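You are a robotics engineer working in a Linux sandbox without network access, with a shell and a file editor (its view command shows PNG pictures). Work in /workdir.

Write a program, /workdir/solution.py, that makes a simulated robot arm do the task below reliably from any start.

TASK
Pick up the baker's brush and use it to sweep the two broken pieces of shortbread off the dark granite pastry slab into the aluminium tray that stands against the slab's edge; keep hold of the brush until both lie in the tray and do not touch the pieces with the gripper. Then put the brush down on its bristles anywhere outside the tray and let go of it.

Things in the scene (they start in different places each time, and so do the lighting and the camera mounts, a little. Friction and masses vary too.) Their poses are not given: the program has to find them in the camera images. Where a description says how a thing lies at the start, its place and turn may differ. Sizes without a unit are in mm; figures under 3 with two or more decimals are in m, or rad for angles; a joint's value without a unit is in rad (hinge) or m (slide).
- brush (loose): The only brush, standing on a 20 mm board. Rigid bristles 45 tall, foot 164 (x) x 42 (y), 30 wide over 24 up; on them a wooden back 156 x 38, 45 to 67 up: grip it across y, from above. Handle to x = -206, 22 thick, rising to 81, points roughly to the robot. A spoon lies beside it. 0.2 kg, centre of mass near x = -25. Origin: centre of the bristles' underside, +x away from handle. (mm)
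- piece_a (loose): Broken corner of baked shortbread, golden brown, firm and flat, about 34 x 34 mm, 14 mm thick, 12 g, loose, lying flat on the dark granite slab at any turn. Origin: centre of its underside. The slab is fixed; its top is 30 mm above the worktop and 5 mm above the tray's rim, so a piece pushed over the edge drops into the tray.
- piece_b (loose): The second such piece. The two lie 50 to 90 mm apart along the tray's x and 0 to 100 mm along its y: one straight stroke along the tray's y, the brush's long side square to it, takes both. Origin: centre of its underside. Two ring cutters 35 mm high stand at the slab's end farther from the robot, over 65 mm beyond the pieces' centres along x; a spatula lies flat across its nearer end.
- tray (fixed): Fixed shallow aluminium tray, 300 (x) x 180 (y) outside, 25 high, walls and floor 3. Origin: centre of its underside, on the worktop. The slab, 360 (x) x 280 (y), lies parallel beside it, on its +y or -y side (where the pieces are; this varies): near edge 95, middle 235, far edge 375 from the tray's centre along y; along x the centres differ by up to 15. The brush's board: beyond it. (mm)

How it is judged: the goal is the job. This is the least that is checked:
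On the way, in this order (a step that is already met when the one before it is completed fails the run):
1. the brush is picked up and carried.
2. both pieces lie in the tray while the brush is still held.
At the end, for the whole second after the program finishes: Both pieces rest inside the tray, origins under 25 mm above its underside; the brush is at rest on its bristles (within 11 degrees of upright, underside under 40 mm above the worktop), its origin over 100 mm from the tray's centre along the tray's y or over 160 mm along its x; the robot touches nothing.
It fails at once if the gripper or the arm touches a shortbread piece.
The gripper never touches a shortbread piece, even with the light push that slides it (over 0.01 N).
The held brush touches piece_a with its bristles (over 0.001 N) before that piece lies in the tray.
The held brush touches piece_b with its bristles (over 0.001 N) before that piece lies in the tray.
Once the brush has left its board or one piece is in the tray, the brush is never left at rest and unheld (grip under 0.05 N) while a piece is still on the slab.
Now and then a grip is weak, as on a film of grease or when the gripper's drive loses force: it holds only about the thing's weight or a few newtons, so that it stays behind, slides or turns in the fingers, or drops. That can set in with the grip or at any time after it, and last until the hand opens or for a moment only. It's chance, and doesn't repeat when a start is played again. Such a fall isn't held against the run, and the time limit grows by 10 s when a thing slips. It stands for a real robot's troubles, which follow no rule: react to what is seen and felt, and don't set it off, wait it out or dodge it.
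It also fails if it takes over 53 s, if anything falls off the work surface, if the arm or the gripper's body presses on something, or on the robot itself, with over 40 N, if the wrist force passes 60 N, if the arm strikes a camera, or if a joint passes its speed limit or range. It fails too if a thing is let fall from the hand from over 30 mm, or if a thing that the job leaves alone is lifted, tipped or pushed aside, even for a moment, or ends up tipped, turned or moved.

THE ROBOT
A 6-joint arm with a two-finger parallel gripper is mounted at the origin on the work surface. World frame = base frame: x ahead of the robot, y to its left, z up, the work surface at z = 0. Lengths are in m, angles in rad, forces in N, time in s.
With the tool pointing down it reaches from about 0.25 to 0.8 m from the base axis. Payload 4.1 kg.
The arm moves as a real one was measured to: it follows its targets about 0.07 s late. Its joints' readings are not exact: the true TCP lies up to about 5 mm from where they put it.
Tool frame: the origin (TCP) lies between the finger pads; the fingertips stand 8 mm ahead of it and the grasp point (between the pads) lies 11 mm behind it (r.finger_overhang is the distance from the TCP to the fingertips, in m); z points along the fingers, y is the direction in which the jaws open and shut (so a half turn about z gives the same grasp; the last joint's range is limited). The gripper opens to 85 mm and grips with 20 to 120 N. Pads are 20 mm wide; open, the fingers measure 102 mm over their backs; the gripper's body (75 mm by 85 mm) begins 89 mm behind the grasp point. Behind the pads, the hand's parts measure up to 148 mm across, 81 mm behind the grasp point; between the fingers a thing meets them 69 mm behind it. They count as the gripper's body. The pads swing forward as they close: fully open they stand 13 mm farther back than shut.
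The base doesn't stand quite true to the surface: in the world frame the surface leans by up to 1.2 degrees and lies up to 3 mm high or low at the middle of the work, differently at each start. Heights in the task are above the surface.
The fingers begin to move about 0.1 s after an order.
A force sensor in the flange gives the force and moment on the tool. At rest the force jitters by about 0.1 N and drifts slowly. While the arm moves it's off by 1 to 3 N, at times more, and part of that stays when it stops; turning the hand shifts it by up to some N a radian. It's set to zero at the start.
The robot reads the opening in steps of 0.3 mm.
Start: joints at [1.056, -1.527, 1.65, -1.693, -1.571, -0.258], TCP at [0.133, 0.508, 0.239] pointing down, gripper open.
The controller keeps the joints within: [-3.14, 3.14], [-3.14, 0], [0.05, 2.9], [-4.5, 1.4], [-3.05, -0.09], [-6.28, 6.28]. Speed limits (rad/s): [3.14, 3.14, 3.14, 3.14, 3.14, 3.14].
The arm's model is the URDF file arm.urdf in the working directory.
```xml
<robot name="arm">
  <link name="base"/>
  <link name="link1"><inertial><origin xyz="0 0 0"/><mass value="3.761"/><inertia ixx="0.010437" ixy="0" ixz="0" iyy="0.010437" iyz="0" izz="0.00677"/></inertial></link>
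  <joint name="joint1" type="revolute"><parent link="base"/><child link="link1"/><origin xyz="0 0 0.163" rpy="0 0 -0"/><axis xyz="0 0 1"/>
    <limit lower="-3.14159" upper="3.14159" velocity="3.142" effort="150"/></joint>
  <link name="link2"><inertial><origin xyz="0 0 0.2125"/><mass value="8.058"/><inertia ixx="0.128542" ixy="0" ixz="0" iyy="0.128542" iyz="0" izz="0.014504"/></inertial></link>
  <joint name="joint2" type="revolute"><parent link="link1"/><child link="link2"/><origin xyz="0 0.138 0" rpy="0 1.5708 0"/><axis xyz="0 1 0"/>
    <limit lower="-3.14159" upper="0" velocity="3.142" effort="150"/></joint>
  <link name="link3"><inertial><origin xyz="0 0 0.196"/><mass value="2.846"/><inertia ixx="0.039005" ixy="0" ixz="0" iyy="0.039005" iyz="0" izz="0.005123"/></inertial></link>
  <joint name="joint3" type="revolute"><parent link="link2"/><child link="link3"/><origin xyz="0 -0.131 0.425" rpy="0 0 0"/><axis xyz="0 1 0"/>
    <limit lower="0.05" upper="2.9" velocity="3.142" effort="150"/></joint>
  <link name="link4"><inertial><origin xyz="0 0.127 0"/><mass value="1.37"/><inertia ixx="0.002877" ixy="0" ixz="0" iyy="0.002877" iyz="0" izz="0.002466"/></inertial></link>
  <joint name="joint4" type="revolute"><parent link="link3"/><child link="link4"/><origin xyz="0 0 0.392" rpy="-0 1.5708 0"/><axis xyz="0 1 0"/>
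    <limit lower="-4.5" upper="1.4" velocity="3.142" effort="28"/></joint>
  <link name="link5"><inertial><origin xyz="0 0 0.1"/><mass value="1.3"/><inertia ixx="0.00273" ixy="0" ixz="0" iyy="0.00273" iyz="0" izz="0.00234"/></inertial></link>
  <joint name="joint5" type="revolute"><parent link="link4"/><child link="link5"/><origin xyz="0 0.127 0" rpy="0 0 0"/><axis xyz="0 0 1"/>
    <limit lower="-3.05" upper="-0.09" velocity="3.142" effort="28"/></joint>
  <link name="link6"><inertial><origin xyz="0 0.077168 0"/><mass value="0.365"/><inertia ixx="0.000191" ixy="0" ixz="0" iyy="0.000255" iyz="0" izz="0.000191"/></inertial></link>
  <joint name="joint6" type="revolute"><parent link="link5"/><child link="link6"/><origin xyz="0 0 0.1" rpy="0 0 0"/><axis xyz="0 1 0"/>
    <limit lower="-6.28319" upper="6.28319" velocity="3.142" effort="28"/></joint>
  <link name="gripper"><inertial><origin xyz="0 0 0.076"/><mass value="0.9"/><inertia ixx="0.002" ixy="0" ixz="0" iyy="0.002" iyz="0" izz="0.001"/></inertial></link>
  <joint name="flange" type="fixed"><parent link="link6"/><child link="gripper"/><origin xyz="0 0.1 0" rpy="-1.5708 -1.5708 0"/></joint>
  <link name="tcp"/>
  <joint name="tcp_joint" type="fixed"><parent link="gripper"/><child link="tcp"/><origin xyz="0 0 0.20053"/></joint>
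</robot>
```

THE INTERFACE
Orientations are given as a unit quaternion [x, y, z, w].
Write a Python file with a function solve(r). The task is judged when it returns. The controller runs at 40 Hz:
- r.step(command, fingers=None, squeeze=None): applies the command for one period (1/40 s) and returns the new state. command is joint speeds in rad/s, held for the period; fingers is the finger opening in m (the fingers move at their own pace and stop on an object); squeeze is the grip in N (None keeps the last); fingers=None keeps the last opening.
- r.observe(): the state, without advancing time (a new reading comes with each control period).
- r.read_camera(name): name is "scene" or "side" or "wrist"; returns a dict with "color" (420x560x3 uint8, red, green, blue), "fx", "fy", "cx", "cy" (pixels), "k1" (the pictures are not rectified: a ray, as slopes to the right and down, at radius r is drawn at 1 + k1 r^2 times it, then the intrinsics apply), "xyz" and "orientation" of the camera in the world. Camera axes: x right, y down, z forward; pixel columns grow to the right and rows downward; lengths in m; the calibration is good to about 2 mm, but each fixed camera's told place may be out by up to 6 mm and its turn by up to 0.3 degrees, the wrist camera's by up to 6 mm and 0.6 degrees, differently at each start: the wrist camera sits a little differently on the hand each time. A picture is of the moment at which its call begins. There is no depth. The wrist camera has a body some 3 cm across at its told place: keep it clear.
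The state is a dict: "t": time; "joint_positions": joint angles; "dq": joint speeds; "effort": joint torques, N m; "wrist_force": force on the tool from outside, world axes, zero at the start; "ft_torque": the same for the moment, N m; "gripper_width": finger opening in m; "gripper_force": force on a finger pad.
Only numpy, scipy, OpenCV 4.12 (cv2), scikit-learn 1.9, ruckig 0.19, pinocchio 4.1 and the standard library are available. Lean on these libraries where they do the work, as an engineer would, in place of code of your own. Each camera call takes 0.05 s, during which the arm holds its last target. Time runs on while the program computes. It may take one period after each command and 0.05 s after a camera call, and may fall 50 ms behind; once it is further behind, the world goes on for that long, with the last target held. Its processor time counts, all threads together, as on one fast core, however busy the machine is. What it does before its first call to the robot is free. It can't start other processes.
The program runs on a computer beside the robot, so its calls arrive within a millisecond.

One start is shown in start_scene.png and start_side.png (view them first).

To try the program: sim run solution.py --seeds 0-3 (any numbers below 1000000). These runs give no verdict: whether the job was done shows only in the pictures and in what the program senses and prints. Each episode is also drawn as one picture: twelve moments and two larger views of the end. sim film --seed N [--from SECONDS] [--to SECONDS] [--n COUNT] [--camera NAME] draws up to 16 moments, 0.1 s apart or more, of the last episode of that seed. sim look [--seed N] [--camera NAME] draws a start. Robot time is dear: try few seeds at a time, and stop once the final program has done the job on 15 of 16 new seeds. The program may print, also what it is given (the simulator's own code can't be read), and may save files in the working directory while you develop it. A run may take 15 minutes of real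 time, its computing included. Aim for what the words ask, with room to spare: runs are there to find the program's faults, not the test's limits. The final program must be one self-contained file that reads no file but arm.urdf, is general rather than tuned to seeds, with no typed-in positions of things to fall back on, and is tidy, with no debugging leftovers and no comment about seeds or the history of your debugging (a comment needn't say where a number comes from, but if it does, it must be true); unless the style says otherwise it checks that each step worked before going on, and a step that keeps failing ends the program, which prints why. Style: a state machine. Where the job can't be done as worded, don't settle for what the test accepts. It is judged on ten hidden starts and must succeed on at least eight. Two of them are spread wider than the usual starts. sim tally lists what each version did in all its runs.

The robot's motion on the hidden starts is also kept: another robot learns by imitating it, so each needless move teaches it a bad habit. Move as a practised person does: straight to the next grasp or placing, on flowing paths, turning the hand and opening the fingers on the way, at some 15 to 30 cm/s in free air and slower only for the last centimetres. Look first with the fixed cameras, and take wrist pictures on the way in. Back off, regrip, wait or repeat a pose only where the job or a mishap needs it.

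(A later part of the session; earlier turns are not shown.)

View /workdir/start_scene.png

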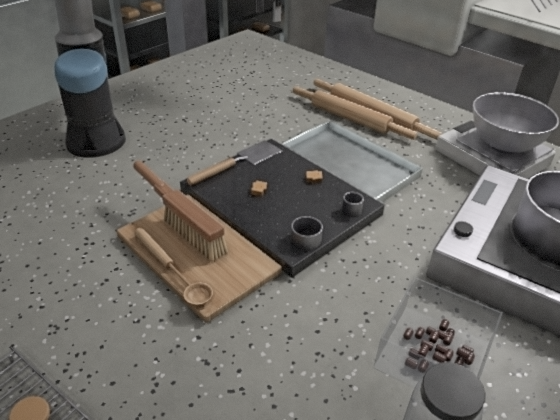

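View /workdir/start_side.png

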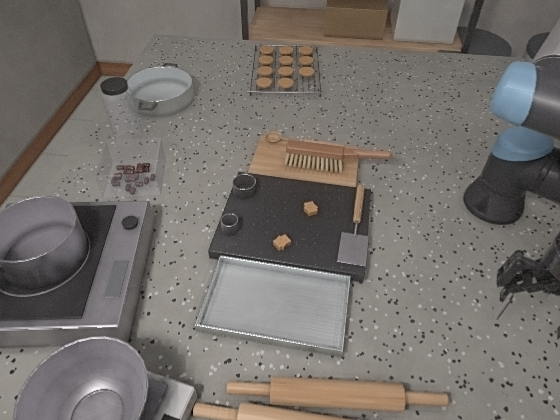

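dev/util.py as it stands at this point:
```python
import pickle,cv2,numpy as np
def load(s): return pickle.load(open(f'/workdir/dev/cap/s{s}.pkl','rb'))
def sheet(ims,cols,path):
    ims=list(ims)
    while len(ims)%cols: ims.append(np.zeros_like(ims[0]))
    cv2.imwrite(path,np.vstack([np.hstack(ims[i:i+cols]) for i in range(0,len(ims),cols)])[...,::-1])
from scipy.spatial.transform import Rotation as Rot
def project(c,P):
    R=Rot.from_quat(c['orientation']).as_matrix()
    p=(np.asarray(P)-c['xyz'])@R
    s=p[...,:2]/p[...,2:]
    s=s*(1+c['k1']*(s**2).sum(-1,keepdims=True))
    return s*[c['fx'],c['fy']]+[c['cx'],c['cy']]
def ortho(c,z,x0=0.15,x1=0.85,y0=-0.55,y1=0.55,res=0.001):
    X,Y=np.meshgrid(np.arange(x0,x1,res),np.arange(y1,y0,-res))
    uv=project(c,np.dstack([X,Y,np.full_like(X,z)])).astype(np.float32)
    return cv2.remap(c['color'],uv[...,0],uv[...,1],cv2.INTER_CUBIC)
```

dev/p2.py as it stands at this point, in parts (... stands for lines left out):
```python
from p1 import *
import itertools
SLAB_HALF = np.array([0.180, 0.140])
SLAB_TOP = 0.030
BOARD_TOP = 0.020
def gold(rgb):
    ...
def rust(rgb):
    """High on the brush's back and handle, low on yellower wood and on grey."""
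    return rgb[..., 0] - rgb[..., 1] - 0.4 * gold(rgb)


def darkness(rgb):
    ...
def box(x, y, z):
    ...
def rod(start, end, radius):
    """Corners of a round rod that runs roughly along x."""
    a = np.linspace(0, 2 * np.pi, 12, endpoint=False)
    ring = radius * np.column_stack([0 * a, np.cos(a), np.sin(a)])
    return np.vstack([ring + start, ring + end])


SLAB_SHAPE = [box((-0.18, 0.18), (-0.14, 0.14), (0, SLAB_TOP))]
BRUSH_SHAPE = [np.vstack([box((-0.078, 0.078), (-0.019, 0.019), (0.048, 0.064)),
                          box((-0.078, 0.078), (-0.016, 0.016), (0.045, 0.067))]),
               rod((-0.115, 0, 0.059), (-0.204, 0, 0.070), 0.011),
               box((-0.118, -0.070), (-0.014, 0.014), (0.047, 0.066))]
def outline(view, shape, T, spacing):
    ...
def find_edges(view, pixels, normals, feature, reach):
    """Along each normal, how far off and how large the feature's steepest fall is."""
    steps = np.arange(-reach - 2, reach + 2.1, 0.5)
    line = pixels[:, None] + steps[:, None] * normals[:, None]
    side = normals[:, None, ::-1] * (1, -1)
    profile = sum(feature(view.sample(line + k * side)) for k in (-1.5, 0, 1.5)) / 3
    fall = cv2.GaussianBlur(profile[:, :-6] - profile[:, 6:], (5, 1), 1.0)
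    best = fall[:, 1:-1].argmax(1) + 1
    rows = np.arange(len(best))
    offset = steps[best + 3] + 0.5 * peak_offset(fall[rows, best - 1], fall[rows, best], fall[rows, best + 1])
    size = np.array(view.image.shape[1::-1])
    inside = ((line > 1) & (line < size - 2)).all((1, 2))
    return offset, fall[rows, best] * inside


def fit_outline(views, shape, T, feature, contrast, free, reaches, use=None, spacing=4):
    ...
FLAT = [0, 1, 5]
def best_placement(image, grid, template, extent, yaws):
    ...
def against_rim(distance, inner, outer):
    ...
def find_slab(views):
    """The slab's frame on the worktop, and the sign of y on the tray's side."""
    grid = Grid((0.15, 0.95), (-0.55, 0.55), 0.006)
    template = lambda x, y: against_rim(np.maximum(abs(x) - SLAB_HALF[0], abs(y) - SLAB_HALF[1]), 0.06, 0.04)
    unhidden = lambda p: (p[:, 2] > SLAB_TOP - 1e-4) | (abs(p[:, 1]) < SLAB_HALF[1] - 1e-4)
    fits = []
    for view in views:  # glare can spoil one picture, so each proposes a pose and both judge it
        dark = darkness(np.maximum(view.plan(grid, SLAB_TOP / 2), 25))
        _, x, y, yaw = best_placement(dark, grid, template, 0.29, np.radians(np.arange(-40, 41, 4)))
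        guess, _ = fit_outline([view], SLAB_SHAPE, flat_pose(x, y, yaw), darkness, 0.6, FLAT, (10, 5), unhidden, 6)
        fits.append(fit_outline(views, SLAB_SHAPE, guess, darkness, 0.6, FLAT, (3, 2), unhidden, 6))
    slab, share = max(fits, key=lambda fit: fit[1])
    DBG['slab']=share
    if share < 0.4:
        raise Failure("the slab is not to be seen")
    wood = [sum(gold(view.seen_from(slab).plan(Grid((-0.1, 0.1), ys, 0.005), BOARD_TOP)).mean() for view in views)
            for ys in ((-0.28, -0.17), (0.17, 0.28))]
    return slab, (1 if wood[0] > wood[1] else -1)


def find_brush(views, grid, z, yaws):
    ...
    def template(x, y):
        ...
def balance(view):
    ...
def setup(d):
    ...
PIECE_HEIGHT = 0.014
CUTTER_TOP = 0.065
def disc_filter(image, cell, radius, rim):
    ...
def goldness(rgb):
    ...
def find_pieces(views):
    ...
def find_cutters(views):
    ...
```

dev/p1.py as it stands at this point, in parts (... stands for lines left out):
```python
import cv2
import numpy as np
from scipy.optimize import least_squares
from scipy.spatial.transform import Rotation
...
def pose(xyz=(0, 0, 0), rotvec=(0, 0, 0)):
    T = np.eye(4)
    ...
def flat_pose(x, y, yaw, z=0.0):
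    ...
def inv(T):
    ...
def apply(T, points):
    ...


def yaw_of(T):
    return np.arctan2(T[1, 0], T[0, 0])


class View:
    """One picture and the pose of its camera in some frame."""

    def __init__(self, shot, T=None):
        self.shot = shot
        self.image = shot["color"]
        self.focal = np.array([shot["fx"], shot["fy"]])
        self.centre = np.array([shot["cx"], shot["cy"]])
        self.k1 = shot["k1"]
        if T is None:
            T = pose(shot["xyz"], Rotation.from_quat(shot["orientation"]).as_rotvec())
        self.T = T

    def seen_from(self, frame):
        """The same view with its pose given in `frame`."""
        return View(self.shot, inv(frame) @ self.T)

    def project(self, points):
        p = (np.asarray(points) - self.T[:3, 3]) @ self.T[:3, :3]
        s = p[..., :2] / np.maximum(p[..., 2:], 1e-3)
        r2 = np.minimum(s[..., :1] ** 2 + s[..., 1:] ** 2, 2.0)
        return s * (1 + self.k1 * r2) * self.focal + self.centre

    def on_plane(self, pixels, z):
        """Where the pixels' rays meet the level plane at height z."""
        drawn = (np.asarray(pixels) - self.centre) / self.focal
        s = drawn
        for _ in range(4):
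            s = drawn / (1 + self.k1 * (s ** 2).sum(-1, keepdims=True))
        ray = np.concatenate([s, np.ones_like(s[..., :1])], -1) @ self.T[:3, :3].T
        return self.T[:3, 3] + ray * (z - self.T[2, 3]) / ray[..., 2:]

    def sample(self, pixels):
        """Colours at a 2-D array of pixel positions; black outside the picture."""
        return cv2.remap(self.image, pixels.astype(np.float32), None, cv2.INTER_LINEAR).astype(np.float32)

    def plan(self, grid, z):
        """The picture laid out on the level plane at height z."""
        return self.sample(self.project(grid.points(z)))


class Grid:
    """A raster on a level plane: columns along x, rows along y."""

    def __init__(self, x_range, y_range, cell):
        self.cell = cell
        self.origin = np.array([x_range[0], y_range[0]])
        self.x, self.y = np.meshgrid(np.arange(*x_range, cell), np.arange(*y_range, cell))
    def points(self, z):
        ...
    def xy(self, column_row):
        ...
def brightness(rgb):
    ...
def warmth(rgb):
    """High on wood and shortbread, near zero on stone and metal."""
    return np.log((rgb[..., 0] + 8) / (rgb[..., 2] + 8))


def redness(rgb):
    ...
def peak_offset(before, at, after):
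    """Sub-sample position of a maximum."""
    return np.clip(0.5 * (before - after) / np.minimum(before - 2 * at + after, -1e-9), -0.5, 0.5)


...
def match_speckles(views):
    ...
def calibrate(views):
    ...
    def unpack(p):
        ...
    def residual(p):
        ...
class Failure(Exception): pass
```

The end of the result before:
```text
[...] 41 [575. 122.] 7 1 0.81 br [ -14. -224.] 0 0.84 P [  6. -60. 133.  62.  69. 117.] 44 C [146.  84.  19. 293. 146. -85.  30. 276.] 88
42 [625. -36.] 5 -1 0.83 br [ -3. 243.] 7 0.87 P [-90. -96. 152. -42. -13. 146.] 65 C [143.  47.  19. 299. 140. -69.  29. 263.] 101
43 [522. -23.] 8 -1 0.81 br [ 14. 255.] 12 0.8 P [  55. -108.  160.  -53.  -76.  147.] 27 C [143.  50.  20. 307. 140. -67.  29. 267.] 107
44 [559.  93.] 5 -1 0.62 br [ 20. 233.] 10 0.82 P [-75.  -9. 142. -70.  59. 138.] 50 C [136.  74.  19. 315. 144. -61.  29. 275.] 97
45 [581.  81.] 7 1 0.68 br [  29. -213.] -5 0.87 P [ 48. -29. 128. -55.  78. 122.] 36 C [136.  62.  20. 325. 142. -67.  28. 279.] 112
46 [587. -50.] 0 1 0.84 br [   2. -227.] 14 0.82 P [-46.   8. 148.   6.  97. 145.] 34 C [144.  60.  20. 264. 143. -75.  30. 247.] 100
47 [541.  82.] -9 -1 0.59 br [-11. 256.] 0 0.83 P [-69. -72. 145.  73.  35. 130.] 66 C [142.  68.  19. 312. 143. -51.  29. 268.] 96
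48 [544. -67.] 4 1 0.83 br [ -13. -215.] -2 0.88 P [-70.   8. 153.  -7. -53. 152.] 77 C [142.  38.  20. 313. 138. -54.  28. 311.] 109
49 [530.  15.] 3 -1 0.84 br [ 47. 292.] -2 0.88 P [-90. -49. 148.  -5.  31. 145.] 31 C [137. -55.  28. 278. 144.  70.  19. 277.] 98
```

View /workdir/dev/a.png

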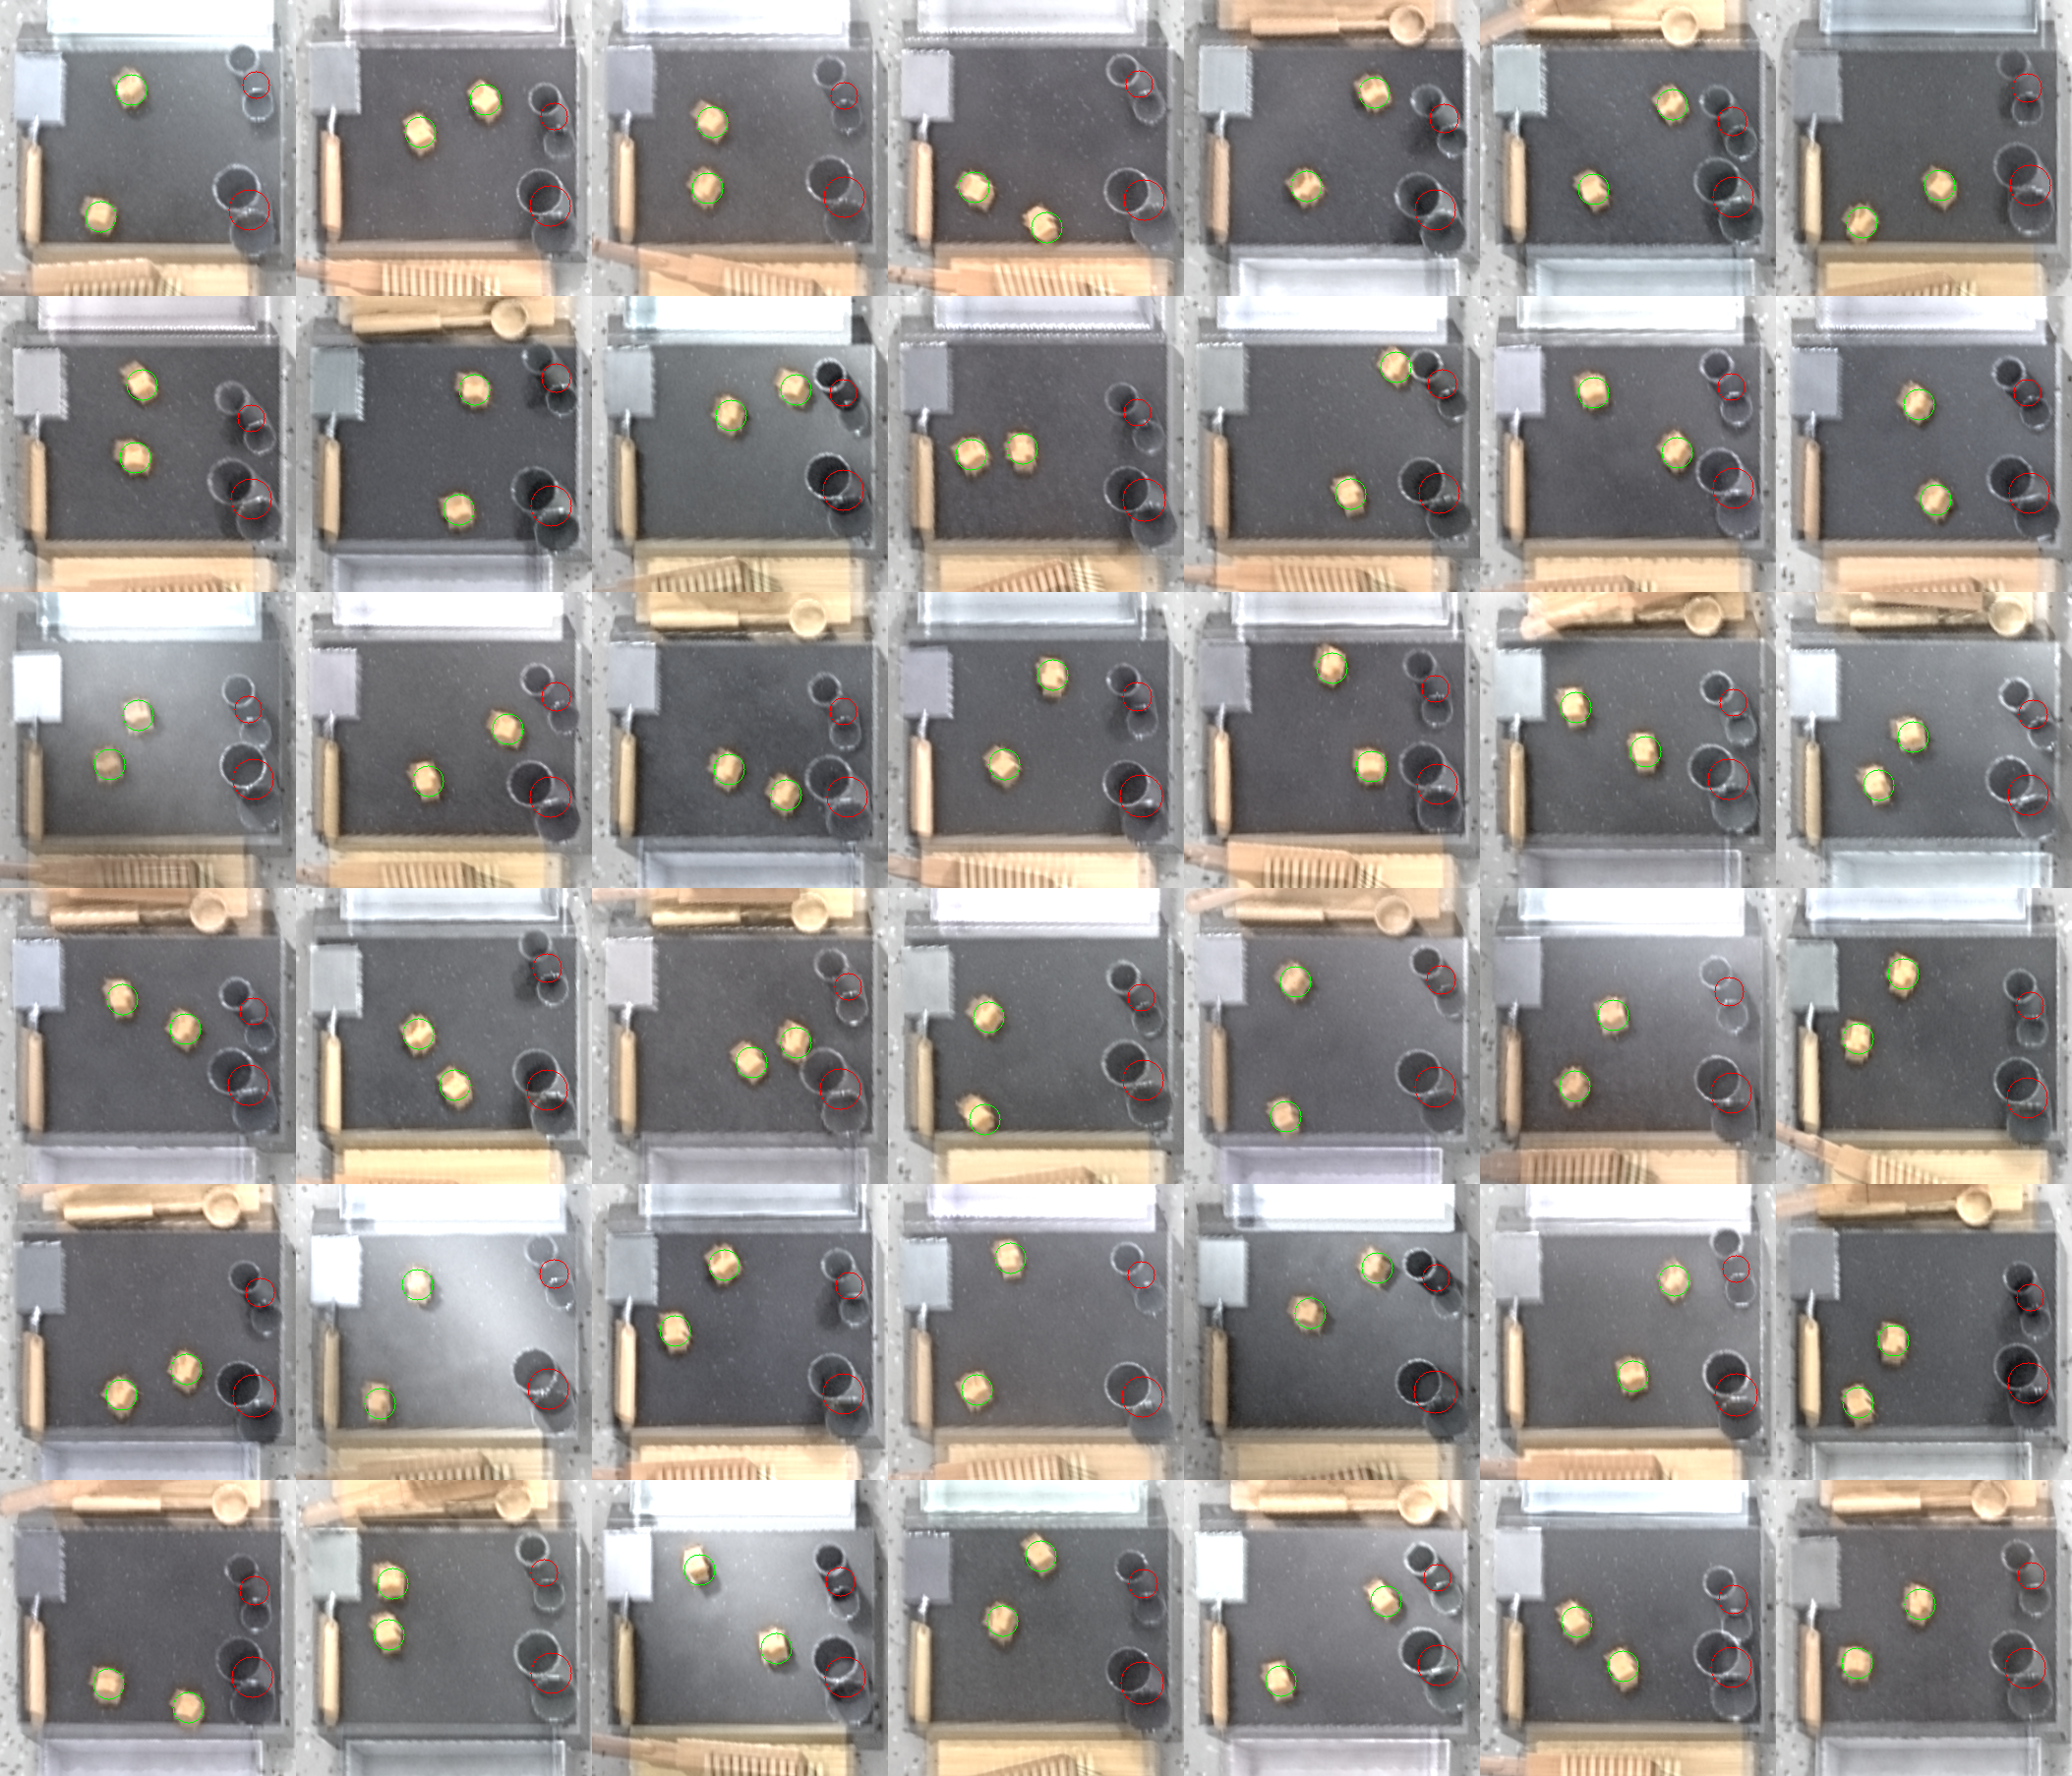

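```bash
cd /workdir; cat > dev/part_a.py <<'E'
"""Sweep two pieces of shortbread off a slab into a tray with a hand brush.

The fixed cameras are first calibrated against each other on the speckled worktop. Everything
is then found and planned in the slab's frame: origin on the worktop under the slab's centre,
x along its long side and away from the robot, z up. Lengths are in m, angles in rad.
"""
import itertools
from collections import namedtuple

import cv2
import numpy as np
import pinocchio as pin
from scipy.optimize import least_squares
from scipy.spatial.transform import Rotation

cv2.setNumThreads(1)

# Sizes; heights are above the worktop.
SLAB_HALF = np.array([0.180, 0.140])
SLAB_TOP = 0.030
BOARD_TOP = 0.020
TRAY_FLOOR = 0.003
TRAY_HALF = 0.132         # along x, the part of the tray that is there whatever its offset
TRAY_WIDTH = 0.185        # from the slab's edge to the tray's far wall
PIECE_RADIUS = 0.021
PIECE_HEIGHT = 0.014
CUTTER_TOP = 0.065
SPATULA_TOP = 0.050
SPOON_TOP = 0.040
SPOON_LENGTH = 0.215      # from the middle of the bowl to the end of the handle
BOWL_RADIUS = 0.024
BOWL_TOP = 0.034
FOOT_HALF = np.array([0.082, 0.021])
BACK_WIDTH = 0.038
BACK_MIDDLE = 0.056       # above the bristles' underside


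class Failure(Exception):
    """The job cannot go on."""


# ------------------------------------------------------------------------------ geometry

FLAT = [0, 1, 5]          # pose axes (x, y, z, roll, pitch, yaw) free for a thing standing level
IN_JAWS = [0, 2, 4]       # those free for the brush between the pads


def pose(xyz=(0, 0, 0), rotvec=(0, 0, 0)):
    T = np.eye(4)
    T[:3, :3] = cv2.Rodrigues(np.array(rotvec, float))[0]
    T[:3, 3] = xyz
    return T


def flat_pose(x, y, yaw, z=0.0):
    return pose((x, y, z), (0, 0, yaw))


def at_height(T, z):
    return pose((0, 0, z - T[2, 3])) @ T


def inv(T):
    return np.linalg.inv(T)


def apply(T, points):
    return np.asarray(points) @ T[:3, :3].T + T[:3, 3]


def yaw_of(T):
    return np.arctan2(T[1, 0], T[0, 0])


def turn_of(T):
    return Rotation.from_matrix(T[:3, :3]).as_rotvec()


def box(x, y, z):
    return np.array(list(itertools.product(x, y, z)))


def rod(start, end, radius):
    """Corners of a round rod that runs roughly along x."""
    a = np.linspace(0, 2 * np.pi, 12, endpoint=False)
    ring = radius * np.column_stack([0 * a, np.cos(a), np.sin(a)])
    return np.vstack([ring + start, ring + end])


# Shapes are lists of convex solids, each given by its corners.
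SLAB_SHAPE = [box((-0.180, 0.180), (-0.140, 0.140), (0, SLAB_TOP))]
BRUSH_WOOD = [np.vstack([box((-0.078, 0.078), (-0.019, 0.019), (0.048, 0.064)),
                         box((-0.078, 0.078), (-0.016, 0.016), (0.045, 0.067))]),
              box((-0.118, -0.070), (-0.013, 0.013), (0.048, 0.065)),
              rod((-0.115, 0, 0.059), (-0.204, 0, 0.070), 0.011)]
BRISTLES = box((-0.082, 0.082), (-0.021, 0.021), (0, 0.045))


class Grid:
    """A raster on a level plane: columns along x, rows along y."""

    def __init__(self, x_range, y_range, cell):
        self.cell = cell
        self.origin = np.array([min(x_range), min(y_range)])
        self.x, self.y = np.meshgrid(np.arange(*sorted(x_range), cell), np.arange(*sorted(y_range), cell))

    def points(self, z):
        return np.dstack([self.x, self.y, np.full_like(self.x, z)])

    def xy(self, column_row):
        return self.origin + self.cell * np.asarray(column_row)

    def distance(self, xy):
        return np.hypot(self.x - xy[0], self.y - xy[1])

    def kernel_axes(self, extent):
        """x and y over a centred filter kernel of this grid's pitch."""
        n = int(extent / self.cell)
        return np.meshgrid(*[np.arange(-n, n + 1) * self.cell] * 2)


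class View:
    """One picture and the pose of its camera in some frame."""

    def __init__(self, shot, T=None, gain=1.0):
        self.shot = shot
        self.gain = np.float32(gain)
        self.focal = np.array([shot["fx"], shot["fy"]])
        self.centre = np.array([shot["cx"], shot["cy"]])
        self.k1 = shot["k1"]
        self.T = pose(shot["xyz"], Rotation.from_quat(shot["orientation"]).as_rotvec()) if T is None else T

    def moved(self, T):
        return View(self.shot, T, self.gain)

    def project(self, points):
        p = (np.asarray(points) - self.T[:3, 3]) @ self.T[:3, :3]
        s = p[..., :2] / np.maximum(p[..., 2:], 1e-3)
        r2 = np.minimum(s[..., :1] ** 2 + s[..., 1:] ** 2, 2.0)
        return s * (1 + self.k1 * r2) * self.focal + self.centre

    def on_plane(self, pixels, z):
        """Where the pixels' rays meet the level plane at height z."""
        s = drawn = (np.asarray(pixels) - self.centre) / self.focal
        for _ in range(4):
            s = drawn / (1 + self.k1 * (s ** 2).sum(-1, keepdims=True))
        ray = np.concatenate([s, np.ones_like(s[..., :1])], -1) @ self.T[:3, :3].T
        return self.T[:3, 3] + ray * (z - self.T[2, 3]) / ray[..., 2:]

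    def sample(self, pixels):
        """Colours at a 2-D array of pixel positions; black outside the picture."""
        rgb = cv2.remap(self.shot["color"], pixels.astype(np.float32), None, cv2.INTER_LINEAR)
        return rgb.astype(np.float32) * self.gain

    def plan(self, grid, z):
        """The picture laid out on the level plane at height z."""
        return self.sample(self.project(grid.points(z)))


# ------------------------------------------------------------------------------ image tools

def brightness(rgb):
    return np.log(rgb @ np.full(3, 1 / 3, np.float32) + 8)


def darkness(rgb):
    return -brightness(rgb)


def gold(rgb):
    """High on wood and shortbread, near zero on stone and metal."""
    return rgb[..., 0] - rgb[..., 2]


def rust(rgb):
    """High on the brush's back and handle, low on yellower wood and on grey."""
    return rgb[..., 0] - rgb[..., 1] - 0.4 * gold(rgb)


def fine_detail(rgb):
    b = brightness(rgb)
    return np.clip(cv2.GaussianBlur(b, (0, 0), 0.8) - cv2.GaussianBlur(b, (0, 0), 2.8), -0.12, 0.12)


def white_balance(rgb):
    """Channel gains that make the prevailing colour grey."""
    rgb = rgb.reshape(-1, 3).astype(np.float32)
    rgb = rgb[rgb.sum(1) > 60]
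    return 1 / np.median(rgb / rgb.mean(1, keepdims=True), 0)


def peak_offset(before, at, after):
    """Sub-sample position of a maximum."""
    return np.clip(0.5 * (before - after) / np.minimum(before - 2 * at + after, -1e-9), -0.5, 0.5)


def against_rim(distance, inner, outer):
    """Kernel that compares a band inside a shape with one outside, from the signed distance to its edge."""
    inside, outside = (distance <= 0) & (distance > -inner), (distance > 0) & (distance < outer)
    return (inside / inside.sum() - outside / outside.sum()).astype(np.float32)


def best_placement(image, grid, kernel_of, extent, yaws):
    """Position and turn at which kernel_of(x, y) correlates best with a plan image."""
    x, y = grid.kernel_axes(extent)
    found = []
    for yaw in yaws:
        c, s = np.cos(yaw), np.sin(yaw)
        response = cv2.filter2D(image, -1, kernel_of(c * x + s * y, c * y - s * x), borderType=cv2.BORDER_REPLICATE)
        _, score, _, spot = cv2.minMaxLoc(response)
        found.append((score, *grid.xy(spot), yaw))
    return max(found)[1:]


def outline(view, shape, T, spacing):
    """Points on a shape's silhouette, in its own frame, and their outward normals in the picture."""
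    corners = [view.project(apply(T, solid)).astype(np.float32) for solid in shape]
    hulls = [cv2.convexHull(c, returnPoints=False).ravel() for c in corners]
    points, normals = [], []
    for k, (solid, px, hull) in enumerate(zip(shape, corners, hulls)):
        others = [c[h] for j, (c, h) in enumerate(zip(corners, hulls)) if j != k]
        for a, b in zip(hull, np.roll(hull, -1)):
            along = px[b] - px[a]
            length = np.hypot(*along)
            count = min(int(length / spacing + 0.5), 60)
            for s in (np.arange(count) + 0.5) / max(count, 1):
                spot = tuple(map(float, px[a] + s * along))
                if all(cv2.pointPolygonTest(other, spot, True) < -1 for other in others):
                    points.append(solid[a] + s * (solid[b] - solid[a]))
                    normals.append((along[1] / length, -along[0] / length))
    return np.array(points), np.array(normals)


def find_edges(view, pixels, normals, feature, reach):
    """Along each normal, how far off and how large the feature's steepest fall is."""
    steps = np.arange(-reach - 2, reach + 2.1, 0.5)
    line = pixels[:, None] + steps[:, None] * normals[:, None]
    across = normals[:, None, ::-1] * (1, -1)
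    profile = sum(feature(view.sample(line + k * across)) for k in (-1.5, 0, 1.5)) / 3
    fall = cv2.GaussianBlur(profile[:, :-6] - profile[:, 6:], (5, 1), 1.0)
    best = fall[:, 1:-1].argmax(1) + 1
    rows = np.arange(len(best))
    offset = steps[best + 3] + 0.5 * peak_offset(fall[rows, best - 1], fall[rows, best], fall[rows, best + 1])
    in_picture = ((line > 1) & (line < np.array(view.shot["color"].shape[1::-1]) - 2)).all((1, 2))
    return offset, fall[rows, best] * in_picture


def fit_outline(views, shape, T, feature, contrast, free, reaches, spacing, use=None):
    """Moves pose T along its `free` axes until the shape's silhouette lies on the pictures' edges.

    Returns the pose and the share of the silhouette that does. `use` picks the points to fit.
    """
    nudges = [pose(e[:3], e[3:]) for e in 1e-4 * np.eye(6)[free]]
    damping = np.diag(1 / np.array([0.02] * 3 + [0.15] * 3)[free] ** 2)
    for reach in reaches:
        slopes, offsets, strengths = [], [], []
        for view in views:
            points, normals = outline(view, shape, T, spacing)
            if use is not None:
                points, normals = points[use(points)], normals[use(points)]
            pixels = view.project(apply(T, points))
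            offset, fall = find_edges(view, pixels, normals, feature, reach)
            slopes.append(np.column_stack([((view.project(apply(T @ nudge, points)) - pixels) * normals).sum(1)
                                           for nudge in nudges]) / 1e-4)
            offsets.append(offset)
            strengths.append(np.clip(fall / contrast, 0, 1) ** 2)
        J, offset, strength = np.vstack(slopes), np.concatenate(offsets), np.concatenate(strengths)
        step = np.zeros(len(free))
        for scale in np.geomspace(reach, 0.7, 6):
            w = strength / (1 + ((offset - J @ step) / scale) ** 2)
            step = np.linalg.solve(J.T @ (w[:, None] * J) + damping, J.T @ (w * offset))
        move = np.zeros(6)
        move[free] = step
        T = T @ pose(move[:3], move[3:])
    return T, np.mean((strength > 0.25) & (abs(offset - J @ step) < 1.5))


# ------------------------------------------------------------------------------ calibration

def match_speckles(views):
    """Where each of the two fixed cameras puts the same patches of worktop, on the plane z = 0."""
    grid = Grid((0.05, 1.0), (-0.7, 0.65), 0.0025)
    maps = [fine_detail(view.plan(grid, 0.0)) for view in views]
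    half, reach = 16, 20
    border = half + reach
    first, second = [], []
    for row, col in itertools.product(*(range(border, n - border, 20) for n in grid.x.shape)):
        patch = maps[0][row - half:row + half + 1, col - half:col + half + 1]
        if patch.std() < 0.01:
            continue
        area = maps[1][row - border:row + border + 1, col - border:col + border + 1]
        score = cv2.matchTemplate(area, patch, cv2.TM_CCOEFF_NORMED)
        _, best, _, (u, v) = cv2.minMaxLoc(score)
        if best < 0.5 or not (0 < u < 2 * reach and 0 < v < 2 * reach):
            continue
        shift = np.array([u + peak_offset(*score[v, u - 1:u + 2]), v + peak_offset(*score[v - 1:v + 2, u])]) - reach
        cv2.circle(score, (u, v), 4, 0, -1)
        if score.max() < 0.7 * best:
            first.append((*grid.xy((col, row)), 0.0))
            second.append((*grid.xy(shift + (col, row)), 0.0))
    return np.array(first), np.array(second)


def calibrate(views):
    """The worktop's pose in the world, and the two views corrected and set in the worktop's frame."""
    first, second = match_speckles(views)
    if len(first) < 15:
        raise Failure("the fixed cameras share too little of the worktop to be calibrated")
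    agree = cv2.findHomography(first[:, :2], second[:, :2], cv2.RANSAC, 0.002)[1].ravel() > 0
    pixels = [view.project(points[agree]) for view, points in zip(views, (first, second))]
    middle = pose(first.mean(0))
    spread = np.array([0.003, 0.012, 0.012] + ([0.003] * 3 + [0.002] * 3) * 2)  # worktop, then each camera

    def unpack(p):
        p = p * spread
        worktop = middle @ pose((0, 0, p[0]), (p[1], p[2], 0)) @ inv(middle)
        return worktop, [view.moved(inv(worktop) @ view.T @ pose(e[:3], e[3:]))
                         for view, e in zip(views, p[3:].reshape(2, 6))]

    def residual(p):
        a, b = (view.on_plane(px, 0.0) for view, px in zip(unpack(p)[1], pixels))
        return np.concatenate([(a - b)[:, :2].ravel() / 0.0007, p])

    worktop, views = unpack(least_squares(residual, np.zeros(15), method="lm", xtol=1e-3, ftol=1e-3).x)
    for view, px in zip(views, pixels):
        view.gain = white_balance(view.sample(px[:, None] + box((-4, 0, 4), (-4, 0, 4), (0,))[:, :2]))
    return worktop, views


# ------------------------------------------------------------------------------ finding things

def find_slab(views):
    """The slab's frame on the worktop."""
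    grid = Grid((0.15, 0.95), (-0.55, 0.55), 0.006)

    def kernel(x, y):
        return against_rim(np.maximum(abs(x) - SLAB_HALF[0], abs(y) - SLAB_HALF[1]), 0.06, 0.04)

    def unhidden(p):  # the tray and the board hide the foot of the long sides
        return (p[:, 2] > SLAB_TOP - 1e-4) | (abs(p[:, 1]) < SLAB_HALF[1] - 1e-4)

    fits = []
    for view in views:  # glare can spoil one picture, so each proposes a pose and both judge it
        dark = darkness(np.maximum(view.plan(grid, SLAB_TOP / 2), 25))
        guess = flat_pose(*best_placement(dark, grid, kernel, 0.29, np.radians(np.arange(-40, 41, 4))))
        guess, _ = fit_outline([view], SLAB_SHAPE, guess, darkness, 0.6, FLAT, (10, 5), 6, unhidden)
        fits.append(fit_outline(views, SLAB_SHAPE, guess, darkness, 0.6, FLAT, (3, 2), 6, unhidden))
    slab, share = max(fits, key=lambda fit: fit[1])
    if share < 0.3:
        raise Failure("the slab is not to be seen")
    return slab


def find_tray_side(views):
    """The sign of y on the tray's side of the slab, which is the side without the wooden board."""
    def wood(sign):
        grid = Grid((-0.1, 0.1), (sign * 0.17, sign * 0.28), 0.005)
        return sum(gold(view.plan(grid, BOARD_TOP)).mean() for view in views)
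    return min((-1, 1), key=wood)


def fit_brush(views, guess, free, reaches):
    return fit_outline(views, BRUSH_WOOD, guess, rust, 4, free, reaches, 2.5)


def find_brush(views, grid, z, yaws):
    """Pose of the brush standing at height z on the grid, and the share of its outline seen."""
    tint = np.minimum(*(np.clip(rust(view.plan(grid, z + 0.06)), 0, 15) for view in views))

    def kernel(x, y):
        back = np.maximum(abs(x) - 0.080, abs(y) - 0.021)
        handle = np.maximum(abs(x + 0.14) - 0.066, abs(y) - 0.013)
        return against_rim(np.minimum(back, handle), 1, 0.025)

    guess = flat_pose(*best_placement(tint, grid, kernel, 0.24, yaws), z)
    return max((fit_brush(views, guess @ pose((dx, 0, 0)), FLAT, (5, 3, 2)) for dx in (-0.012, 0, 0.012)),
               key=lambda fit: fit[1])


def golden(view, grid, z):
    """Plan image that is 1 where the view shows shortbread or wood and 0 on stone or metal."""
    rgb = view.plan(grid, z)
    return np.clip((gold(rgb) - 0.04 * rgb[..., 0] - 14) / 16, 0, 1)


def find_blobs(image, grid, allowed, count):
    """Centres of up to `count` piece-sized blobs in a plan image, the clearest first."""
    score = cv2.filter2D(image, -1, against_rim(np.hypot(*grid.kernel_axes(0.036)) - 0.018, 1, 0.016)) * allowed
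    found = []
    for _ in range(count):
        _, best, _, spot = cv2.minMaxLoc(score)
        if best < 0.35:
            break
        distance = grid.distance(grid.xy(spot))
        weight = np.maximum(score - 0.8 * best, 0) * (distance < 0.014)
        found.append(np.array([np.average(grid.x, weights=weight), np.average(grid.y, weights=weight)]))
        score[distance < 0.030] = 0
    return found


def find_pieces(views, count):
    """Centres of the pieces that both fixed cameras see on the slab."""
    grid = Grid((-0.2, 0.2), (-0.17, 0.17), 0.002)
    both = np.minimum(*(golden(view, grid, SLAB_TOP + 0.7 * PIECE_HEIGHT) for view in views))
    both[abs(grid.y) > SLAB_HALF[1]] = 0.3
    return find_blobs(both, grid, (abs(grid.x) < 0.13) & (abs(grid.y) < 0.135), count)


def find_rings(views, grid, z, radii, count, threshold):
    """Centre and radius of thin bright circles that both cameras see at height z."""
    ridges = [fine_detail(view.plan(grid, z)) for view in views]
    distance = np.hypot(*grid.kernel_axes(max(radii) + 0.004))
    scores = []
    for radius in radii:
        kernel = np.exp(-0.5 * ((distance - radius) / 0.001) ** 2)
        a, b = (cv2.filter2D(ridge, -1, kernel / kernel.sum()) for ridge in ridges)
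        scores.append(a + b + np.minimum(a, b))
    scores, found = np.array(scores), []
    while len(found) < count and scores.max() > threshold:
        i, row, col = np.unravel_index(scores.argmax(), scores.shape)
        found.append((grid.xy((col, row)), radii[i]))
        scores[:, grid.distance(found[-1][0]) < 0.04] = 0
    return found


class Obstacle:
    """A thing to keep clear of: its footprint as a signed distance map, and its height."""
    GRID = Grid((-0.36, 0.36), (-0.42, 0.42), 0.0015)

    def __init__(self, mask, top):
        self.top = top
        outside, inside = (cv2.distanceTransform(m.astype(np.uint8), cv2.DIST_L2, 5) for m in (~mask, mask))
        self.field = np.minimum((outside - inside) * self.GRID.cell, 1.0)

    @classmethod
    def disc(cls, centre, radius, top):
        return cls(cls.GRID.distance(centre) < radius, top)

    def distance(self, xy):
        spots = ((xy - self.GRID.origin) / self.GRID.cell).astype(np.float32).reshape(len(xy), -1, 2)
        return cv2.remap(self.field, spots, None, cv2.INTER_LINEAR,
                         borderMode=cv2.BORDER_REPLICATE).reshape(xy.shape[:-1])


def find_cutters(views):
    grid = Grid((0.02, 0.22), (-0.17, 0.17), 0.0015)
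    rings = find_rings(views, grid, CUTTER_TOP, np.arange(0.017, 0.034, 0.001), 2, 0.12)
    if len(rings) < 2:
        raise Failure("the two cutters are not to be seen")
    return Obstacle(np.any([Obstacle.GRID.distance(c) < r + 0.001 for c, r in rings], 0), CUTTER_TOP)


def find_spatula(views, pieces):
    """Whatever both cameras see as lighter than the granite at the slab's near end."""
    grid = Obstacle.GRID
    rows, cols = abs(grid.y[:, 0]) < SLAB_HALF[1] - 0.006, (grid.x[0] > -SLAB_HALF[0] + 0.006) & (grid.x[0] < -0.04)
    area = np.ix_(rows, cols)
    light = np.zeros(grid.x.shape, bool)
    for z in (SLAB_TOP + 0.002, SLAB_TOP + 0.010):
        plans = [brightness(view.sample(view.project(grid.points(z)[area]))) for view in views]
        excess = [b - cv2.blur(np.percentile(b, 25, axis=1, keepdims=True), (1, 61)) for b in plans]
        light[area] |= (np.minimum(*excess) > 0.1) & (sum(excess) > 0.7)
    for piece in pieces:
        light &= grid.distance(piece) > PIECE_RADIUS + 0.005
    light = cv2.morphologyEx(light.astype(np.uint8), cv2.MORPH_OPEN, np.ones((5, 5), np.uint8))
    _, labels, stats, _ = cv2.connectedComponentsWithStats(light)
    mask = (labels > 0) & (stats[labels, cv2.CC_STAT_AREA] * grid.cell ** 2 > 0.0008)
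    if not mask.any():
        raise Failure("the spatula is not to be seen")
    return Obstacle(np.maximum.accumulate(mask[:, ::-1], 1)[:, ::-1] & (grid.x > -SLAB_HALF[0] - 0.01), SPATULA_TOP)


def find_spoon(views, side):
    """The spoon if it lies along the slab's edge, between the slab and the brush; else None."""
    grid = Grid((-0.05, 0.2), (-side * 0.145, -side * 0.215), 0.0015)
    rings = find_rings(views, grid, BOWL_TOP, [BOWL_RADIUS - 0.001, BOWL_RADIUS], 1, SPOON_THRESHOLD)
    if not rings:
        return None
    centre, grid = rings[0][0], Obstacle.GRID
    handle = (abs(grid.y - centre[1]) < 0.020) & (grid.x < centre[0]) & (grid.x > centre[0] - SPOON_LENGTH)
    return Obstacle(handle | (grid.distance(centre) < BOWL_RADIUS + 0.001), SPOON_TOP)
SPOON_THRESHOLD=0.1


def pieces_in_tray(view, side, brush):
    """Centres of the pieces that one view shows in the tray, clear of the brush at pose `brush`."""
    grid = Grid((-0.17, 0.17), (side * SLAB_HALF[1], side * (SLAB_HALF[1] + TRAY_WIDTH)), 0.002)
    z = TRAY_FLOOR + 0.7 * PIECE_HEIGHT
    hidden = np.zeros(grid.x.shape, np.uint8)
    for solid in BRUSH_WOOD + [BRISTLES]:
        shadow = (view.on_plane(view.project(apply(brush, solid)), z)[:, :2] - grid.origin) / grid.cell
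        cv2.fillConvexPoly(hidden, cv2.convexHull(np.round(shadow).astype(np.int32)), 1)
    hidden = cv2.dilate(hidden, np.ones((5, 5), np.uint8))
    return find_blobs(golden(view, grid, z) * (hidden == 0), grid, abs(grid.x) < 0.145, 2)


# ------------------------------------------------------------------------------ planning strokes

Stroke = namedtuple("Stroke", "cost pieces path")  # path: rows of the brush's x, y and yaw

STEP = 0.007              # spacing of a stroke's poses
OVERSHOOT = 0.018         # how far past the slab's edge the bristles' face pushes a piece
SECOND_STROKE = 0.25      # what a second stroke costs, against the risks below
FOOT = np.array([(x, y) for x in np.linspace(-1, 1, 9) for y in (-1, 1)] + [(-1, 0), (1, 0)]) * FOOT_HALF


def footprint(path, points=FOOT):
    """Points of the brush's foot on the slab's plane, for poses (..., 3) of x, y and yaw."""
    c, s = np.cos(path[..., 2:]), np.sin(path[..., 2:])
    return np.stack([path[..., :1] + c * points[:, 0] - s * points[:, 1],
                     path[..., 1:2] + s * points[:, 0] + c * points[:, 1]], -1)


def gap_to_foot(path, xy):
    """Signed distance from a point to the brush's foot."""
    d = xy - path[..., :2]
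    c, s = np.cos(path[..., 2]), np.sin(path[..., 2])
    out = abs(np.stack([c * d[..., 0] + s * d[..., 1], c * d[..., 1] - s * d[..., 0]], -1)) - FOOT_HALF
    return np.linalg.norm(np.maximum(out, 0), axis=-1) + np.minimum(out.max(-1), 0)


def risk(margin, scale=0.004):
    """1 at no margin, fading with more and rising linearly with less."""
    return np.exp(-np.maximum(margin, 0) / scale) + np.maximum(-margin, 0) / scale


class Planner:
    """Chooses strokes in which the brush always moves square to its long side, like an axle.

    A piece then stays on the spot of the bristles' face that it first meets, whatever the
    friction. A stroke is searched for by these numbers: where along the brush the pieces are
    taken, the gap behind them at landing, the yaw at the start, midway and end, and the lengths
    of the run before turning and of the two turns.
    """
    LOW = np.array([-0.075, 0.006, -1.0, -0.7, -0.3, 0.0, 0.03, 0.04])
    HIGH = np.array([0.075, 0.022, 1.0, 0.7, 0.3, 0.08, 0.14, 0.14])

    def __init__(self, side, cutters, spatula, spoon):
        self.side, self.cutters, self.spatula, self.spoon = side, cutters, spatula, spoon
        self.on_slab = Obstacle((cutters.field < 0) | (spatula.field < 0), CUTTER_TOP)
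        self.rng = np.random.default_rng(0)

    def plan(self, pieces, in_tray):
        """One stroke for all pieces or one for each, whichever is safer."""
        options = [[self.best_stroke(pieces, [], in_tray)]]
        if len(pieces) == 2 and options[0][0].cost > SECOND_STROKE + 0.1:
            for first, second in (pieces, pieces[::-1]):
                stroke = self.best_stroke([first], [second], [])
                landed = self.simulate(stroke.path[None], [first])[0][0, -1]
                options.append([stroke, self.best_stroke([second], [], list(landed))])
        return min(options, key=lambda strokes: sum(s.cost + SECOND_STROKE for s in strokes))

    def best_stroke(self, pieces, spared, in_tray):
        """Evolutionary search, starting from straight, slanting and curved strokes."""
        span = self.HIGH - self.LOW
        trials = self.LOW + span * self.rng.random((700, len(span)))
        trials[:100, 2:5] = 0
        trials[100:200, 2:5] = trials[100:200, 4:5]
        for spread in (0.15, 0.1, 0.07, 0.05, 0.03, 0.02, 0):
            cost, paths, ends = self.judge(trials, pieces, spared, in_tray)
            order = cost.argsort()
            if cost[order[0]] < 0.08 or not spread:
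                return Stroke(cost[order[0]], pieces, paths[order[0], :ends[order[0]] + 1])
            parents = trials[order[:25]]
            children = np.repeat(parents, 10, 0)
            children += spread * span * self.rng.normal(size=children.shape) * (self.rng.random(children.shape) < 0.5)
            trials = np.vstack([parents, np.clip(children, self.LOW, self.HIGH)])

    def axes(self, yaw):
        """Unit vectors along the brush and out of its leading face."""
        c, s = np.cos(yaw), np.sin(yaw)
        return np.stack([c, s], -1), self.side * np.stack([-s, c], -1)

    def paths(self, trials, pieces):
        offset, gap, yaw0, yaw1, yaw2, run, turn1, turn2 = trials.T[..., None]
        rear = min(self.side * piece[1] for piece in pieces)
        s = np.arange(0, 1.2 * (SLAB_HALF[1] - rear) + 0.1, STEP)
        yaw = (yaw0 + (yaw1 - yaw0) * np.clip((s - run) / turn1, 0, 1)
               + (yaw2 - yaw1) * np.clip((s - run - turn1) / turn2, 0, 1))
        along, ahead = self.axes(yaw)
        middle = np.mean(pieces, 0)
        behind = ((pieces - middle) @ ahead[:, 0].T).min(0)[:, None] - PIECE_RADIUS - gap
        contact = middle + ahead[:, :1] * behind[..., None] + STEP * (np.cumsum(ahead, 1) - ahead)
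        return np.dstack([contact - offset[..., None] * along - FOOT_HALF[1] * ahead, yaw])

    def simulate(self, paths, pieces):
        """Tracks (stroke, step, piece, xy) of the pushed pieces, and their places along the brush."""
        along, ahead = self.axes(paths[..., 2])
        reach = FOOT_HALF[1] + PIECE_RADIUS
        now = np.tile(pieces, (len(paths), 1, 1))
        place = ((now - paths[:, None, 0, :2]) * along[:, None, 0]).sum(-1)
        tracks, places = [], []
        for k in range(paths.shape[1]):
            centre, a, n = paths[:, None, k, :2], along[:, None, k], ahead[:, None, k]
            pushed = ((now - centre) * n).sum(-1) < reach
            place = np.where(pushed, place, ((now - centre) * a).sum(-1))
            now = np.where(pushed[..., None], centre + place[..., None] * a + reach * n, now)
            tracks.append(now)
            places.append(np.where(pushed, place, 0))
        return np.stack(tracks, 1), np.stack(places, 1)

    def judge(self, trials, pieces, spared, in_tray):
        """Cost of each trial stroke, its poses, and the index of its last one."""
        paths = self.paths(trials, np.array(pieces))
        tracks, places = self.simulate(paths, pieces)
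        beyond = self.side * tracks[..., 1] - SLAB_HALF[1]
        over = (beyond > PIECE_RADIUS + OVERSHOOT - STEP / 2).all(2)
        ends = np.where(over.any(1), over.argmax(1), paths.shape[1] - 1)
        running = np.arange(paths.shape[1]) <= ends[:, None]
        last = np.arange(len(paths)), ends

        def least(margin):
            return np.where(running, margin, 1).min(1)

        cost = 10.0 * ~over.any(1)
        cost += risk(least(self.on_slab.distance(footprint(paths)).min(2)))
        cost += risk(least(self.on_slab.distance(tracks).min(2)) - PIECE_RADIUS)
        cost += 0.5 * risk(FOOT_HALF[0] - abs(places).max((1, 2)) - 0.010, 0.005)
        cost += risk(trials[:, 1])
        cost += risk(TRAY_HALF - PIECE_RADIUS + 0.010 - abs(tracks[last][..., 0]).max(1))
        if len(pieces) == 2:  # each piece has to be met by the bristles, not by the other piece
            cost += risk(least(np.linalg.norm(tracks[:, :, 0] - tracks[:, :, 1], axis=-1)) - 0.040, 0.005)
        for piece in spared:
            cost += risk(least(gap_to_foot(paths, piece)) - PIECE_RADIUS)
            cost += risk(least(np.linalg.norm(tracks[:, :, 0] - piece, axis=-1)) - 0.040, 0.005)
        for piece in in_tray:
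            cost += 0.15 * np.clip(1.5 - abs(tracks[last][..., 0] - piece[0]).min(1) / 0.03, 0, 1)
        if self.spoon:  # leaning the brush lifts all but the front of its foot over the spoon
            front = FOOT[:-2] * (1, 0.3) + (0, self.side * 0.7 * FOOT_HALF[1])
            cost += risk(self.spoon.distance(footprint(paths[:, :8], front)).min((1, 2)))
        turning = abs(np.diff(paths[..., 2], axis=1) * running[:, 1:]).sum(1)
        cost += 0.12 * turning + 0.1 * abs(paths[:, 0, 2]) + 0.6 * abs(paths[last][:, 2]) + trials[:, 1]
        return cost, paths, ends

    def carrying_height(self, start, end, pieces):
        """Height of the bristles that clears everything near the straight way between two poses."""
        way = np.linspace(*[(*T[:2, 3], yaw_of(T)) for T in (start, end)], 30)
        tops = [SLAB_TOP + PIECE_HEIGHT] + [thing.top for thing in (self.cutters, self.spatula)
                                            if thing.distance(footprint(way)).min() < 0.008]
        return max(tops) + 0.009

    def resting_place(self, brush, pieces):
        """The nearest pose on the slab in which the brush stands well clear of edges and things."""
        here = np.array([*brush[:2, 3], yaw_of(brush)])
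        spots = box(np.arange(-0.1, 0.1, 0.005), np.arange(-0.1, 0.101, 0.005), (here[2], here[2] / 2, 0))
        foot = footprint(spots)
        cost = np.linalg.norm((spots - here) * (1, 1, 0.1), axis=1) / 0.1
        cost += 3 * risk(self.on_slab.distance(foot).min(1))
        cost += 3 * risk(SLAB_HALF[1] - 0.010 - abs(foot[..., 1]).max(1))
        for piece in pieces:
            cost += 3 * risk(gap_to_foot(spots, piece) - PIECE_RADIUS)
        return flat_pose(*spots[cost.argmin()], SLAB_TOP)
E
cd dev; cat > t5.py <<'E'
from util import load,sheet
import part_a as S
from part_a import *
import time,pickle,sys
np.set_printoptions(precision=0,suppress=True,linewidth=220)
A=[]
def ringscore(vs,side):
    grid = Grid((-0.05, 0.2), (-side * 0.145, -side * 0.215), 0.0015)
    for th in np.arange(0.3,0,-0.01):
        r=find_rings(vs, grid, BOWL_TOP, [BOWL_RADIUS - 0.001, BOWL_RADIUS], 1, th)
        if r: return round(th,2),r[0][0]*1e3
for s in range(50):
    d=load(s); t0=time.process_time()
    W,vs=calibrate([View(d[n]) for n in ('scene','side')]); slab=find_slab(vs); vs=[v.moved(inv(slab)@v.T) for v in vs]
    side=find_tray_side(vs)
    br,sh=find_brush(vs,Grid((-0.35,0.25),(-side*.12,-side*.42),0.004),BOARD_TOP,np.radians(np.arange(-48,49,4)))
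    P=find_pieces(vs,2); C=find_cutters(vs); SP=find_spatula(vs,P); spoon=find_spoon(vs,side)
    t1=time.process_time()
    pl=Planner(side,C,SP,spoon); st=pl.plan(P,[]); t2=time.process_time()
    print(s,f'{t1-t0:.2f} {t2-t1:.2f}',side,'br',br[:2,3]*1e3,round(np.degrees(yaw_of(br))),round(sh,2),'P',np.ravel(find_pieces(vs,3))*1e3,'spoon',ringscore(vs,side),[round(k.cost,2) for k in st])
    g=Grid((-0.2,0.2),(-0.2,0.2),0.00133)
    im=np.clip(sum(v.plan(g,0.036) for v in vs)*0.8,0,255).astype(np.uint8)
    px=lambda p:np.round((np.array(p)+.2)/g.cell).astype(np.int32)
    for o in (C,SP,spoon):
        if o: im[abs(o.distance(g.points(0)[...,:2]))<0.0012]=(255,0,0)
    for k,col in zip(st,((0,255,0),(0,200,255))):
        f=footprint(k.path,FOOT_HALF*np.array([(-1,-1),(1,-1),(1,1),(-1,1)]))
        cv2.polylines(im,[px(f[0]),px(f[-1])],True,col); cv2.polylines(im,[px(f[:,i]) for i in range(4)],False,col)
        tr=pl.simulate(k.path[None],k.pieces)[0][0]
        for i,p in enumerate(k.pieces): cv2.circle(im,tuple(px(p)),int(.021/g.cell),col); cv2.polylines(im,[px(tr[:,i])],False,(255,255,0))
    im=im[::-1].copy(); cv2.putText(im,f'{s} '+' '.join(f'{k.cost:.2f}' for k in st),(5,150),0,0.5,(255,255,255)); A.append(im)
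sheet(A[:25],5,'a.png');sheet(A[25:],5,'b.png')
E
OMP_NUM_THREADS=1 python t5.py
```

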